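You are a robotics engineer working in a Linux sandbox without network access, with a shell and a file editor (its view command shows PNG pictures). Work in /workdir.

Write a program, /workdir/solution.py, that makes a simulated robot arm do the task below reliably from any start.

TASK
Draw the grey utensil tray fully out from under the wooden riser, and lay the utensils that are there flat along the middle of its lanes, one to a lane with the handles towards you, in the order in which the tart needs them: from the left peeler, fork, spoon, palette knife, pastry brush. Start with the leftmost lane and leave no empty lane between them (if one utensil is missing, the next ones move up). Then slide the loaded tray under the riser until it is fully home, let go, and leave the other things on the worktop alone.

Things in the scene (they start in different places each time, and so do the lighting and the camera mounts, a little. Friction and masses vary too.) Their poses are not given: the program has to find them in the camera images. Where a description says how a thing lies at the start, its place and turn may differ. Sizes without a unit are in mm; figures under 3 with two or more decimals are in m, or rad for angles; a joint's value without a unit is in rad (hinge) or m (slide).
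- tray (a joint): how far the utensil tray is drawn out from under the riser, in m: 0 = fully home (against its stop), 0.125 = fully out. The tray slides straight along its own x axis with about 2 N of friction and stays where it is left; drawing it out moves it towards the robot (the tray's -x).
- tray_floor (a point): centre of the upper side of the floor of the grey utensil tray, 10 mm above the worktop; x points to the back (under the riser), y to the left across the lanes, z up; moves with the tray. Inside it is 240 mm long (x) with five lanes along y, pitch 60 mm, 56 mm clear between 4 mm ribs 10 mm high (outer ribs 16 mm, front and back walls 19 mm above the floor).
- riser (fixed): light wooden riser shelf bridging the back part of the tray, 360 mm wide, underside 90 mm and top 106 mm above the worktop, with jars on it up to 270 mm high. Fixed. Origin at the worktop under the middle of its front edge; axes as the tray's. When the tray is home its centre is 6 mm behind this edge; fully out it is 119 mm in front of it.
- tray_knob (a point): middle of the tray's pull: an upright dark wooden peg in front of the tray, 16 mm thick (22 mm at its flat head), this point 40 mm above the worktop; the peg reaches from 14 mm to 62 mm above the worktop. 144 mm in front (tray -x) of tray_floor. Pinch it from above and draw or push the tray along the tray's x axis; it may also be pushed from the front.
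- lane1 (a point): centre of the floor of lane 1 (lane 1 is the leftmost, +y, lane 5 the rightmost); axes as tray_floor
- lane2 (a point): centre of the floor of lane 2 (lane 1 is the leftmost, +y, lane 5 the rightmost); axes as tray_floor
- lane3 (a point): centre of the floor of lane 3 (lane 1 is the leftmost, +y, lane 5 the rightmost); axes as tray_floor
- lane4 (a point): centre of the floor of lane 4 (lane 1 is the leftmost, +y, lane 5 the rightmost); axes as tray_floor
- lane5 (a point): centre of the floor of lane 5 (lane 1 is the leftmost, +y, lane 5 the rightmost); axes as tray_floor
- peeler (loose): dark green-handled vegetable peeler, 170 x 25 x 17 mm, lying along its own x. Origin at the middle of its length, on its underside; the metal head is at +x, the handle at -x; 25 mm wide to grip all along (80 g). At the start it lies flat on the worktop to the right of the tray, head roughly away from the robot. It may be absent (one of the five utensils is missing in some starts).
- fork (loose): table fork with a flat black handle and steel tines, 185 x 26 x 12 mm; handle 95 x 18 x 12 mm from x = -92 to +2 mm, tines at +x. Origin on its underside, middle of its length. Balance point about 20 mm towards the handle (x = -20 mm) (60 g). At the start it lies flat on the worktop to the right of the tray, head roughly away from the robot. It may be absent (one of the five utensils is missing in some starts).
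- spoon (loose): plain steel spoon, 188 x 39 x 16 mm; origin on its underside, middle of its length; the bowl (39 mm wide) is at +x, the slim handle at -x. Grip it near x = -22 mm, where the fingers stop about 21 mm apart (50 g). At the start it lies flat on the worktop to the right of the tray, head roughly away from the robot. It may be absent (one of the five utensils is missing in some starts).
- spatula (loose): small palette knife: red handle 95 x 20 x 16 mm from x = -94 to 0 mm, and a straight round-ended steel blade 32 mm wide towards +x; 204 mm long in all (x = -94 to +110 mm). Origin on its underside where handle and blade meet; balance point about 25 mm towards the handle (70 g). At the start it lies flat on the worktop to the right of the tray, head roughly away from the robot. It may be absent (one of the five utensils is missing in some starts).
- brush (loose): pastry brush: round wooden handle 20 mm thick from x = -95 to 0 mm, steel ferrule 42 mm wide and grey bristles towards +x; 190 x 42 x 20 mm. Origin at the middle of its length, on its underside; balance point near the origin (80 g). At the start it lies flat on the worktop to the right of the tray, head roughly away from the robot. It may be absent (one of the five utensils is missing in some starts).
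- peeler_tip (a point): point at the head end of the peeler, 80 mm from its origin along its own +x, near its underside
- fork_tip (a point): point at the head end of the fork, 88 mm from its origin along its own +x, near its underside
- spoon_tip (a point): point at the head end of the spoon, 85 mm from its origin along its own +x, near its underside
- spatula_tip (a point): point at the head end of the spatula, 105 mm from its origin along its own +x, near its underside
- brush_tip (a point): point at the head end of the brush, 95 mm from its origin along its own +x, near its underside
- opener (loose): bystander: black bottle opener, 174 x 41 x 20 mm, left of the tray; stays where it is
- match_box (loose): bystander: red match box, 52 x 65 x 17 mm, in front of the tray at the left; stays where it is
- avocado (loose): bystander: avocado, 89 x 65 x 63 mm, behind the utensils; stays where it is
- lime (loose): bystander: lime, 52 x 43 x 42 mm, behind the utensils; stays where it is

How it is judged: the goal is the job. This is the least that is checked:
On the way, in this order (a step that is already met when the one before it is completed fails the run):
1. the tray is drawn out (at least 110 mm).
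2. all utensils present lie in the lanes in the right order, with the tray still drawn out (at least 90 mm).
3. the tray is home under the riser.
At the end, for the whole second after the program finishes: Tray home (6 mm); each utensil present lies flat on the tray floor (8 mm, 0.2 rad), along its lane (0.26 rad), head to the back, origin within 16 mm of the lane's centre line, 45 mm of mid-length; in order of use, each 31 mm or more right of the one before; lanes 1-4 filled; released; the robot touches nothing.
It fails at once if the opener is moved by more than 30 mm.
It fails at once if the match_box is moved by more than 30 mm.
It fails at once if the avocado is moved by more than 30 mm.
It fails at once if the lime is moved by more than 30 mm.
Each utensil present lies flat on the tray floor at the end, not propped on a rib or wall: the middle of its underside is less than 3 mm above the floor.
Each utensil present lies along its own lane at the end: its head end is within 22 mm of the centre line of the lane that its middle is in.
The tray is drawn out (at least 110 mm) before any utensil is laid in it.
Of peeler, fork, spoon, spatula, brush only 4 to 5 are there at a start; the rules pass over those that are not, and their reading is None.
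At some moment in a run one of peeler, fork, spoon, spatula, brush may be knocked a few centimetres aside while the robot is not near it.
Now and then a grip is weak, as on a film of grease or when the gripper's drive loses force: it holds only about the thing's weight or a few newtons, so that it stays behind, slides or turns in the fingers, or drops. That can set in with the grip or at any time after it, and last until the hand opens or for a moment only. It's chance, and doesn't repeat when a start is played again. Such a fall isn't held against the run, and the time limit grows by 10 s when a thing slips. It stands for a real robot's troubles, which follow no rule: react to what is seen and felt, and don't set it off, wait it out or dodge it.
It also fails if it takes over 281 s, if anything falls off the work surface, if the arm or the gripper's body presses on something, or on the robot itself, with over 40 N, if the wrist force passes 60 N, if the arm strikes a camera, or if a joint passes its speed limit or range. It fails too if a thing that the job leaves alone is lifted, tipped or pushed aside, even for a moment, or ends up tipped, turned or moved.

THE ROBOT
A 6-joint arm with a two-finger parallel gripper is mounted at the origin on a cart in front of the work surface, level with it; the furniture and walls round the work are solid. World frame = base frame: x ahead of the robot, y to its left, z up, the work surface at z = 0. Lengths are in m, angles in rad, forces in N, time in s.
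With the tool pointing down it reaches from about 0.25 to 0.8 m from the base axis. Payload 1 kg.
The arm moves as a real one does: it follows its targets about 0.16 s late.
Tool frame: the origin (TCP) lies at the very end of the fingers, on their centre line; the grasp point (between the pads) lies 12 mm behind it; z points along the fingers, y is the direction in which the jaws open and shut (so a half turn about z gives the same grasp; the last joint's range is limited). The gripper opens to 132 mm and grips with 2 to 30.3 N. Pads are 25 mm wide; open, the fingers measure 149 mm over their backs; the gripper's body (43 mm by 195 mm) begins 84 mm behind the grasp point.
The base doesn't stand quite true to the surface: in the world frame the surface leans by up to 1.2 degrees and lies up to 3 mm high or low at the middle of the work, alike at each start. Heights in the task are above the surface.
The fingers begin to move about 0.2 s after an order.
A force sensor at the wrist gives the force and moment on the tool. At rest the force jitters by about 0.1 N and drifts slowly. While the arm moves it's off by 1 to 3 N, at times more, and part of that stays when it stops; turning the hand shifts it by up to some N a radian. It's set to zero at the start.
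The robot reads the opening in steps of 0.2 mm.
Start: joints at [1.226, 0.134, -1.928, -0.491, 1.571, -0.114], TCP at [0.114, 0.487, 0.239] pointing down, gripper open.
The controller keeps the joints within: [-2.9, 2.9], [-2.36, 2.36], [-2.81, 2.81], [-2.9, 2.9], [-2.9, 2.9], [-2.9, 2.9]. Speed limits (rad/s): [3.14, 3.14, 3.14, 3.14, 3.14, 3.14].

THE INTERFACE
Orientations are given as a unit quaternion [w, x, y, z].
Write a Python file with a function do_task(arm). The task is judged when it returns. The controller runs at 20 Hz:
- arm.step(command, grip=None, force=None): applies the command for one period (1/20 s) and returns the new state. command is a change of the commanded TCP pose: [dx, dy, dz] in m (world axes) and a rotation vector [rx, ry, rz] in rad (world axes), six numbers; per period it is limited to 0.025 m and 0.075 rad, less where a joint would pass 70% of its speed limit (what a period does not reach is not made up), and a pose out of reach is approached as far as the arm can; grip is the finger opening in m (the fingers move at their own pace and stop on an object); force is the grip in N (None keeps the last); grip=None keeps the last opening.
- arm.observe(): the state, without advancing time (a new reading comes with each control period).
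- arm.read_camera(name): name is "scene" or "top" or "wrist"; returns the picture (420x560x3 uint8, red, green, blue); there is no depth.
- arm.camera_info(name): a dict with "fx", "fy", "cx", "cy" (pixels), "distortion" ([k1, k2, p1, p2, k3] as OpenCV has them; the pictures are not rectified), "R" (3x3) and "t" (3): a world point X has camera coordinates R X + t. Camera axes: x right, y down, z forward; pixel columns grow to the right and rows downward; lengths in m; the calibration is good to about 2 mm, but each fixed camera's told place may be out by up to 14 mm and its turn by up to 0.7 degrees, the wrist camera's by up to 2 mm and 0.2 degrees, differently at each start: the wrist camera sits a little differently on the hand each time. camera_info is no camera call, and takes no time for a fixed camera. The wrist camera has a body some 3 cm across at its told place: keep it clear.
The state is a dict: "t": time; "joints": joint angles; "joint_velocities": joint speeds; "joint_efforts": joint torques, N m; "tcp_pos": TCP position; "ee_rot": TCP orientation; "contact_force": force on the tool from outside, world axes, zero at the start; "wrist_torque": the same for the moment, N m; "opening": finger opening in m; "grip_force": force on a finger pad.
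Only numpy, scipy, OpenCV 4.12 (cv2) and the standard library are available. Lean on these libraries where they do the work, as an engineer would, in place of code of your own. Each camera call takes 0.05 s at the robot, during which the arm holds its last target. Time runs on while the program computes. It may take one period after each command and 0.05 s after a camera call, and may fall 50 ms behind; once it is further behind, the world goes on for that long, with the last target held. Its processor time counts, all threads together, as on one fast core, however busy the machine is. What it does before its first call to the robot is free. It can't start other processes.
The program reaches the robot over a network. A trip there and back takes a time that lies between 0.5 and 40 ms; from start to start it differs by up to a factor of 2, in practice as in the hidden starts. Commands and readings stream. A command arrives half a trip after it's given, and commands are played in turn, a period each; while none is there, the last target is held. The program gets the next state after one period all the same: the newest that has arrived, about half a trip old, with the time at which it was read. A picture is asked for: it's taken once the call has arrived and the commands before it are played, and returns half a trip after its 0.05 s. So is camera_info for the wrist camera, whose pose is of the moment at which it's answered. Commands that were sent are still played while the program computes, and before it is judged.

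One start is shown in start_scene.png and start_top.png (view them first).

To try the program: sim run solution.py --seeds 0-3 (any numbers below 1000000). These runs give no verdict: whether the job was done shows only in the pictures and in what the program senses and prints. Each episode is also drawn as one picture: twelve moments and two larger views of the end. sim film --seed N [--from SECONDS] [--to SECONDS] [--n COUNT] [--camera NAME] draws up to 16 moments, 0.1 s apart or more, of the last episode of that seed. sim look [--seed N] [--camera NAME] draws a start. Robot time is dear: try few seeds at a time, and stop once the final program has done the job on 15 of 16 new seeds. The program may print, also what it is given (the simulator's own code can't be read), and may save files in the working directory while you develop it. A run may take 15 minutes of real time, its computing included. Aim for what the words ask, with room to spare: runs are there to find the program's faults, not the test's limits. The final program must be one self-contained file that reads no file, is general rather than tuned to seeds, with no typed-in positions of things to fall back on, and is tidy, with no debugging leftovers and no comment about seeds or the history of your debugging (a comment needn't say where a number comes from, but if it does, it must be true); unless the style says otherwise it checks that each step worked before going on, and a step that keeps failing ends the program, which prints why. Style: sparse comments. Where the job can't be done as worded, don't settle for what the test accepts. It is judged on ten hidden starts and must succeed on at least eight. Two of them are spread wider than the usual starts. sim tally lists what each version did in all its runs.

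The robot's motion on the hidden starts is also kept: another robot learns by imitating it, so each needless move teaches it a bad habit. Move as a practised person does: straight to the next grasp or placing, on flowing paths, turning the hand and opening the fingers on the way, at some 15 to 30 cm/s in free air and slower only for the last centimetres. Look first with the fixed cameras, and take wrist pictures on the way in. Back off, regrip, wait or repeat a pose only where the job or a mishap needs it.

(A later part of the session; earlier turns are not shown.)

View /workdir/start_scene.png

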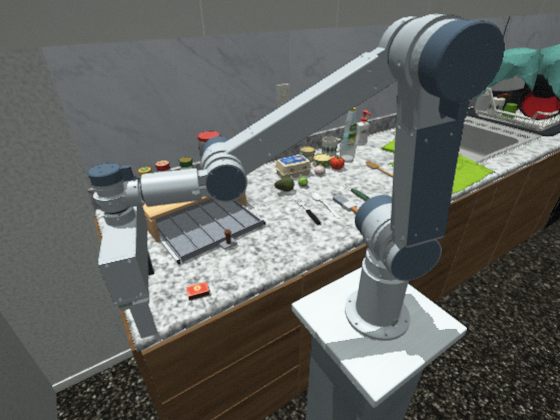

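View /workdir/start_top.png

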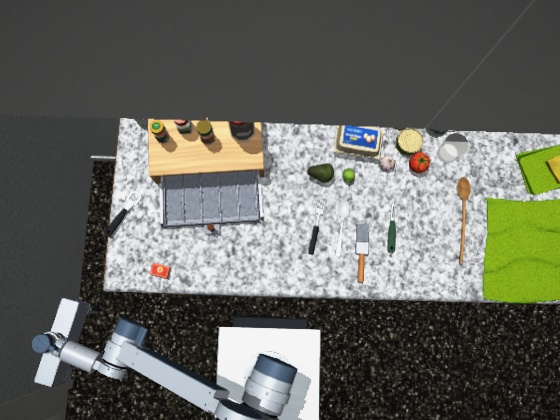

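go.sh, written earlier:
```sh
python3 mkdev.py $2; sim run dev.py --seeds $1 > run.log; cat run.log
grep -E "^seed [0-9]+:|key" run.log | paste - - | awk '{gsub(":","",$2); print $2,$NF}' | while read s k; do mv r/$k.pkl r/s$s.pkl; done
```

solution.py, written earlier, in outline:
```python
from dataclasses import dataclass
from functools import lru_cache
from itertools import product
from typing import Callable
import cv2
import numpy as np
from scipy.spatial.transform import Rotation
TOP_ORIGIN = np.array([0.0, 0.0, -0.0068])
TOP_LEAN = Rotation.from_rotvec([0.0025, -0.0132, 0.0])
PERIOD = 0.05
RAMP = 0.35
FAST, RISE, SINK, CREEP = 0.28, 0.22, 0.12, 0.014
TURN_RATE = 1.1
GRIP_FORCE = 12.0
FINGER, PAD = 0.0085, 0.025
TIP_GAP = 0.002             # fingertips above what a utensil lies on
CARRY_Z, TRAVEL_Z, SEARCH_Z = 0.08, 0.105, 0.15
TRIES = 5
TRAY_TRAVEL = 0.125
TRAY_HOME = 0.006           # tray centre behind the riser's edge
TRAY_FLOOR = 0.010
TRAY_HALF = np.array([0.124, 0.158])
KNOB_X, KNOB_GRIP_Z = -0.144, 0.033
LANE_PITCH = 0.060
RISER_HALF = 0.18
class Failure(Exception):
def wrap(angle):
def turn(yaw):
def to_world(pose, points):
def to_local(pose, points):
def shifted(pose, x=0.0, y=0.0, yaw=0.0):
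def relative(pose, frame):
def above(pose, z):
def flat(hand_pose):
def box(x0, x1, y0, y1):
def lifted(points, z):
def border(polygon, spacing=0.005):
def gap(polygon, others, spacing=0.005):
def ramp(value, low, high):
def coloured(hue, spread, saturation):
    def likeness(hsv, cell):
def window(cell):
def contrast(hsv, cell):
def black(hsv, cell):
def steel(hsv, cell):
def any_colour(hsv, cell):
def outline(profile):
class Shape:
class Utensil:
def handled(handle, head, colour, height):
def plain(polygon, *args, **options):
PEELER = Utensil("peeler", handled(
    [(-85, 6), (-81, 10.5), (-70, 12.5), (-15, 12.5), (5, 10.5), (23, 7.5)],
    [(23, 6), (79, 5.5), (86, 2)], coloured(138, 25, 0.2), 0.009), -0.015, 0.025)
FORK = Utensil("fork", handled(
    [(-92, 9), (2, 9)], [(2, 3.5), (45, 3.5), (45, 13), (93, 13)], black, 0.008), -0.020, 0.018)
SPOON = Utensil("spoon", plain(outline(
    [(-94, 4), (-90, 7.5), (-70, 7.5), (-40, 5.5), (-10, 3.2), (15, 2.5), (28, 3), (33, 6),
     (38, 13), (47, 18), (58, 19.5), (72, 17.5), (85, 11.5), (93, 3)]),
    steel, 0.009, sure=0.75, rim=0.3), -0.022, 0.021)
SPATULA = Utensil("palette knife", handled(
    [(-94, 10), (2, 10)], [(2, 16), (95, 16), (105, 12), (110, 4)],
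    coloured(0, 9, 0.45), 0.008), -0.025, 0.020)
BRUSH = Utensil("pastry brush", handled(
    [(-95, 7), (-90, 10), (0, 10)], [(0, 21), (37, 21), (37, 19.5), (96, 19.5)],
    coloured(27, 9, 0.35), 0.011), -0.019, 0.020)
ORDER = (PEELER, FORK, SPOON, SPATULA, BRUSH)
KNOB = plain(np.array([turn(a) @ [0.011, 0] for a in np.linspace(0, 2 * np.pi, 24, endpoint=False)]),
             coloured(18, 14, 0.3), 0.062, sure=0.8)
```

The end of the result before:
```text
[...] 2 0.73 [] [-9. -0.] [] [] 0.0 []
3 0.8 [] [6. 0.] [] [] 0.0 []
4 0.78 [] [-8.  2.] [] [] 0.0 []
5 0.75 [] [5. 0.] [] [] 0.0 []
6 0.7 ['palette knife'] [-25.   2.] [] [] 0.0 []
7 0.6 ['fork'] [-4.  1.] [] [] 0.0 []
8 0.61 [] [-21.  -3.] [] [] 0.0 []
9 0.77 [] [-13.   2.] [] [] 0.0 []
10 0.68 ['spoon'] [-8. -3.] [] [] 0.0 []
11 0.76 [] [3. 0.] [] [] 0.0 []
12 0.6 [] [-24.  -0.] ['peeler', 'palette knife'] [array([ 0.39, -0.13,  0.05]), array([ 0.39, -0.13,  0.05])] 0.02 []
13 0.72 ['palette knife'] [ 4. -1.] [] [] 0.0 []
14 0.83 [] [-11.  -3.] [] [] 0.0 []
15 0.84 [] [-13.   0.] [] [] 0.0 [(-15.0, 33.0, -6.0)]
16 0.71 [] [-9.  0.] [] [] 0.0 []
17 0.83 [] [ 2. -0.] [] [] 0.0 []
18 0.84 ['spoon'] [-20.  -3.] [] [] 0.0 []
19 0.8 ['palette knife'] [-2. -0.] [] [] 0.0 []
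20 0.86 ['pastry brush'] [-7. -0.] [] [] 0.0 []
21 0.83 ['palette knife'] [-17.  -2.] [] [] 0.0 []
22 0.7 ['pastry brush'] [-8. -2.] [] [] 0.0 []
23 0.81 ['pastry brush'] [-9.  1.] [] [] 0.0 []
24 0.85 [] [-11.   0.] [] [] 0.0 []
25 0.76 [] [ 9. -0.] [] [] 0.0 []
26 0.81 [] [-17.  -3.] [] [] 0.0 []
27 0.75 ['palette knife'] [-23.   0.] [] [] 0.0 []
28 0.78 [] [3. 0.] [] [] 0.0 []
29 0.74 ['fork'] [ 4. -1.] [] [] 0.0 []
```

```bash
cd /workdir; cat > an.py <<'E'
import sys,pickle,numpy as np,cv2
import solution as S
np.set_printoptions(precision=4,suppress=True,linewidth=170)
L=pickle.load(open(f'r/s{sys.argv[1]}.pkl','rb'))
SH={u.name:u.shape for u in S.ORDER}|{'knob':S.KNOB,'riser':S.RISER,'wall':S.FRONT_WALL}
mode=sys.argv[2]
if 'e' in mode:
    for e in sorted(L['ev'],key=lambda e:e[0]):
        if e[2]!='plan_grip': print('%.2f-%.2f'%e[:2],e[2],*e[3],'->',e[4])
if 'f' in mode:
    for i,(k,n,g,re,c,fl,p,s,t) in enumerate(L['finds']):
        top=L['pics'][k][2]['fx']>450
        if top and 'F' not in mode: continue
        print(k,'%.2f'%L['pics'][k][0],'top' if top else 'wr',n,c,'%.2f'%s,p,np.round(S.relative(p,g)*1e3,1),'%dms'%(t*1e3))
if 'p' in mode:
    ims=[];a,b=(float(x) for x in sys.argv[3:5]) if len(sys.argv)>3 else (0,1e3)
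    for k,(t,img,lens,R,P,us) in enumerate(L['pics']):
        if lens['fx']>450 and 'P' not in mode or not a<=t<=b: continue
        v=S.View(img,lens,R,P,None);o=img.copy();cv2.drawContours(o,cv2.findContours(255-us,0,1)[0],-1,(255,255,0))
        last={}
        for f in L['finds']:
            if f[0]==k: last[f[1]]=f
        for n,f in last.items():
            q=S.lifted(S.to_world(f[6],SH[n].outline),f[5]+SH[n].height)
            cv2.polylines(o,[np.round(np.c_[v.project(*q.T)]*8).astype(np.int32)],True,(0,255,255),1,cv2.LINE_AA,3)
        cv2.putText(o,'%d t%.1f '%(k,t)+' '.join('%s %.2f'%(n[:3],f[7]) for n,f in last.items()),(5,412),0,.5,(255,0,255),2)
        ims.append(cv2.resize(o,None,fx=.85,fy=.85,interpolation=cv2.INTER_AREA))
    ims.append(cv2.resize(L['end'][0][110:290,120:360],ims[0].shape[1::-1],interpolation=cv2.INTER_CUBIC))
    while len(ims)%4: ims.append(ims[0]*0)
    cv2.imwrite('a.png',np.vstack([np.hstack(ims[i:i+4]) for i in range(0,len(ims),4)])[...,::-1])
if 's' in mode:
    a,b=(float(x) for x in sys.argv[3:5])
    for tg,po,s,g in L['steps']:
        if a<=s['t']<=b: print('%.2f'%s['t'],np.round(tg*1e3,1),np.round(po*1e3,1),np.round(s['contact_force'],1),np.round(s['wrist_torque'],3),'%.1f'%(s['opening']*1e3),g,round(s['grip_force'],1))
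E
bash go.sh 0; python3 an.py 0 efp
```

View /workdir/a.png

```text
seed 0: ran (51.83 s, 0.92 s of it while the program computed)
  peaks (forces smoothed over 0.04 s; joint_speed as a share of its limit): {'wrist_N': 24.57, 'joint_speed': 0.28}
  printed:
    key 04655
seed 0 drawn, picture: /workdir/pics/film_38_0.png
1 run
0.00-0.00 survey -> None
0.00-6.42 slide_tray 0.125 -> True
3.00-3.97 lower 7.0 -> False
3.97-4.37 close -> 0.020485
4.37-5.72 run_to_stop 0.125 [ 0.1596 -0.5815 -0.6109] -> True
5.72-5.97 let_go 0.042 -> None
6.42-7.94 sight peeler -> True
7.94-8.86 lower 7.0 -> False
7.94-9.26 pick peeler False -> -0.015
8.86-9.26 close -> 0.025064
9.26-12.38 carry peeler -0.015 [ 0.5274  0.3048 -0.1234] False -> True
11.47-12.38 lower 7.0 -> False
12.38-12.65 let_go 0.036064 peeler -> None
13.10-16.42 sight fork -> True
16.42-17.33 lower 7.0 -> False
16.42-17.73 pick fork False -> -0.02
17.33-17.73 close -> 0.017834
17.73-22.00 carry fork -0.02 [ 0.52    0.2453 -0.1234] False -> True
21.10-22.00 lower 7.0 -> False
22.00-22.27 let_go 0.028834 fork -> None
22.72-24.83 sight spoon -> True
24.83-25.75 lower 7.0 -> False
24.83-26.15 pick spoon False -> -0.022
25.75-26.15 close -> 0.026751
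26.15-29.22 carry spoon -0.022 [ 0.5136  0.1856 -0.1234] False -> True
28.32-29.22 lower 7.0 -> True
29.22-29.48 let_go 0.0351 spoon -> None
29.93-32.25 sight palette knife -> True
32.25-33.17 lower 7.0 -> False
32.25-33.57 pick palette knife False -> -0.025
33.17-33.57 close -> 0.020003
33.57-36.78 carry palette knife -0.025 [ 0.4978  0.1271 -0.1234] False -> True
35.88-36.78 lower 7.0 -> False
36.78-37.06 let_go 0.031003 palette knife -> None
37.51-39.98 sight pastry brush -> True
39.98-40.89 lower 7.0 -> False
39.98-41.29 pick pastry brush False -> -0.019
40.89-41.29 close -> 0.018798
41.29-44.66 carry pastry brush -0.019 [ 0.4979  0.0667 -0.1234] False -> True
43.76-44.66 lower 7.0 -> False
44.66-44.96 let_go 0.029797999999999998 pastry brush -> None
45.41-50.04 slide_tray 0.0 -> True
46.48-47.44 lower 7.0 -> False
47.44-47.84 close -> 0.020485
47.84-49.29 run_to_stop 0.0 [ 0.7014 -0.3226 -0.0445] -> True
49.29-49.59 let_go 0.042 -> None
1 3.00 wr knob 0.003 1.24 [ 0.4803  0.1887 -0.1231] [-1.7 -1.   0. ] 0ms
1 3.00 wr knob 0.002 1.33 [ 0.4785  0.1889 -0.1231] [-1.8  0.   0. ] 0ms
1 3.00 wr knob 0.001 1.42 [ 0.4784  0.1889 -0.1231] [-0.1 -0.1  0. ] 2ms
1 3.00 wr wall 0.001 0.72 [ 0.6183  0.1716 -0.1234] [-3.  -0.  -0.3] 23ms
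3 6.42 wr knob 0.003 1.34 [ 0.3701  0.2016 -0.1234] [-8.7 -1.8  0. ] 0ms
3 6.42 wr knob 0.002 1.57 [ 0.3702  0.2015 -0.1234] [ 0.1 -0.1  0. ] 0ms
3 6.42 wr knob 0.001 1.58 [ 0.37    0.2016 -0.1234] [-0.2  0.1  0. ] 2ms
4 7.94 wr peeler 0.003 1.42 [ 0.5176 -0.0649  0.0228] [-3.  -0.9 23.6] 2ms
4 7.94 wr peeler 0.002 1.59 [ 0.5173 -0.0644  0.0114] [ -0.3   0.5 -11.4] 3ms
4 7.94 wr peeler 0.001 1.64 [ 0.5175 -0.0645  0.0125] [ 0.2 -0.   1.1] 7ms
5 11.21 wr peeler 0.003 1.55 [ 0.5181  0.2281 -0.1363] [ 0.2 -1.3 -7.3] 4ms
5 11.21 wr peeler 0.002 1.64 [ 0.5172  0.2274 -0.1115] [-0.8 -0.8 24.8] 3ms
5 11.21 wr peeler 0.001 1.72 [ 0.5169  0.2282 -0.1144] [-0.4  0.7 -2.9] 7ms
7 13.10 wr peeler 0.003 1.62 [ 0.524   0.3029 -0.1272] [-3.2 -2.3 -3.8] 5ms
7 13.10 wr peeler 0.002 1.73 [ 0.5236  0.3031 -0.1198] [-0.4  0.1  7.4] 3ms
7 13.10 wr peeler 0.001 1.70 [ 0.5236  0.3033 -0.1186] [-0.   0.2  1.2] 8ms
8 16.42 wr fork 0.003 1.43 [ 0.439  -0.4938  0.164 ] [ 0.3 -4.3 22.8] 3ms
8 16.42 wr fork 0.002 1.64 [ 0.4386 -0.4922  0.1645] [-0.1  1.6  0.5] 3ms
8 16.42 wr fork 0.001 1.64 [ 0.4388 -0.4926  0.1576] [ 0.2 -0.4 -6.9] 7ms
9 20.83 wr fork 0.003 1.26 [ 0.5111  0.1703 -0.1139] [ 1.3 -2.  14.9] 2ms
9 20.83 wr fork 0.002 1.68 [ 0.5106  0.1706 -0.1097] [-0.5  0.2  4.2] 7ms
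9 20.83 wr fork 0.001 1.69 [ 0.5106  0.1707 -0.1165] [ 0.   0.1 -6.8] 8ms
11 22.72 wr fork 0.003 1.46 [ 0.5177  0.2433 -0.1376] [ -2.1  -2.2 -14.2] 5ms
11 22.72 wr fork 0.002 1.51 [ 0.5175  0.2432 -0.1337] [-0.2 -0.1  3.9] 4ms
11 22.72 wr fork 0.001 1.55 [ 0.5171  0.2434 -0.125 ] [-0.4  0.1  8.7] 7ms
12 24.83 wr spoon 0.003 0.64 [ 0.5395 -0.2045  0.1546] [-2.2  0.1 13.5] 2ms
12 24.83 wr spoon 0.002 0.83 [ 0.5409 -0.205   0.1562] [ 1.3 -0.8  1.6] 3ms
12 24.83 wr spoon 0.001 1.03 [ 0.5415 -0.205   0.1581] [ 0.5 -0.1  1.8] 11ms
13 28.05 wr spoon 0.003 1.11 [ 0.5063  0.1071 -0.1642] [  4.4  -2.8 -35.3] 4ms
13 28.05 wr spoon 0.002 1.35 [ 0.5066  0.1065 -0.1606] [ 0.4 -0.5  3.5] 3ms
13 28.05 wr spoon 0.001 1.50 [ 0.5071  0.1063 -0.1578] [ 0.6 -0.2  2.9] 11ms
15 29.93 wr spoon 0.003 1.41 [ 0.5127  0.1829 -0.1284] [-0.5 -2.8 -5. ] 3ms
15 29.93 wr spoon 0.002 1.49 [ 0.5133  0.1828 -0.1282] [ 0.6 -0.   0.2] 3ms
15 29.93 wr spoon 0.001 1.50 [ 0.5126  0.183  -0.1302] [-0.7  0.1 -2. ] 7ms
16 32.25 wr palette knife 0.003 1.41 [ 0.4002 -0.322  -0.2168] [-0.7 -2.2  0.9] 3ms
16 32.25 wr palette knife 0.002 1.52 [ 0.3987 -0.3212 -0.2137] [-1.7  0.5  3.1] 3ms
16 32.25 wr palette knife 0.001 1.58 [ 0.3993 -0.3215 -0.2169] [ 0.7 -0.2 -3.2] 7ms
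17 35.62 wr palette knife 0.003 1.49 [ 0.481   0.0514 -0.146 ] [-0.5 -2.2 -2.6] 3ms
17 35.62 wr palette knife 0.002 1.65 [ 0.4811  0.0518 -0.1254] [ 0.1  0.4 20.6] 3ms
17 35.62 wr palette knife 0.001 1.71 [ 0.4815  0.0517 -0.1376] [  0.4   0.  -12.2] 11ms
19 37.51 wr palette knife 0.003 1.82 [ 0.4937  0.1248 -0.1233] [-3.8 -2.8  0.1] 4ms
19 37.51 wr palette knife 0.002 1.76 [ 0.4927  0.125  -0.1178] [-1.   0.1  5.5] 3ms
19 37.51 wr palette knife 0.001 1.74 [ 0.4918  0.1259 -0.1258] [-1.   0.7 -8. ] 11ms
20 39.98 wr pastry brush 0.003 1.33 [ 0.4555 -0.4253  0.2122] [-1.4 -2.1 -7.2] 3ms
20 39.98 wr pastry brush 0.002 1.39 [ 0.4558 -0.4256  0.2108] [ 0.2 -0.3 -1.4] 4ms
20 39.98 wr pastry brush 0.001 1.50 [ 0.4557 -0.4249  0.2176] [0.  0.6 6.8] 11ms
21 43.49 wr pastry brush 0.003 1.15 [ 0.4833 -0.012  -0.1047] [ 2.4 -2.4 24. ] 3ms
21 43.49 wr pastry brush 0.002 1.41 [ 0.4835 -0.0117 -0.1213] [  0.1   0.3 -16.6] 7ms
21 43.49 wr pastry brush 0.001 1.62 [ 0.4833 -0.012  -0.1194] [-0.1 -0.4  1.9] 8ms
22 45.41 wr pastry brush 0.003 1.32 [ 0.4889  0.0654 -0.1305] [-8.8 -2.4 -7.1] 3ms
22 45.41 wr pastry brush 0.002 1.46 [ 0.4889  0.0653 -0.1283] [ 0.1 -0.   2.2] 7ms
22 45.41 wr pastry brush 0.001 1.51 [ 0.4889  0.0654 -0.1402] [ -0.    0.1 -11.9] 8ms
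23 46.48 wr knob 0.003 1.30 [ 0.3759  0.2035 -0.1234] [5.6 0.8 0. ] 0ms
23 46.48 wr knob 0.002 1.40 [ 0.3751  0.204  -0.1234] [-0.8  0.4  0. ] 0ms
23 46.48 wr knob 0.001 1.45 [ 0.3744  0.2037 -0.1234] [-0.6 -0.4  0. ] 3ms
23 46.48 wr peeler 0.002 1.82 [ 0.5284  0.3065 -0.1207] [ 4.4  3.7 -2.1] 0ms
23 46.48 wr fork 0.002 1.89 [ 0.5172  0.2453 -0.126 ] [-0.1  1.9 -1.1] 3ms
23 46.48 wr spoon 0.002 1.26 [ 0.5105  0.1851 -0.1602] [ -2.4   1.9 -30. ] 3ms
23 46.48 wr palette knife 0.002 1.78 [ 0.4959  0.1272 -0.126 ] [ 4.   1.8 -0.2] 4ms
23 46.48 wr pastry brush 0.002 1.70 [ 0.4952  0.0667 -0.1702] [  6.    2.1 -30. ] 4ms
24 50.04 wr knob 0.003 1.32 [ 0.4931  0.1868 -0.1234] [-5.4 -2.2  0. ] 0ms
24 50.04 wr knob 0.002 1.48 [ 0.4937  0.1867 -0.1234] [ 0.7 -0.   0. ] 0ms
24 50.04 wr knob 0.001 1.56 [ 0.4936  0.1865 -0.1234] [-0.1 -0.1  0. ] 0ms
```

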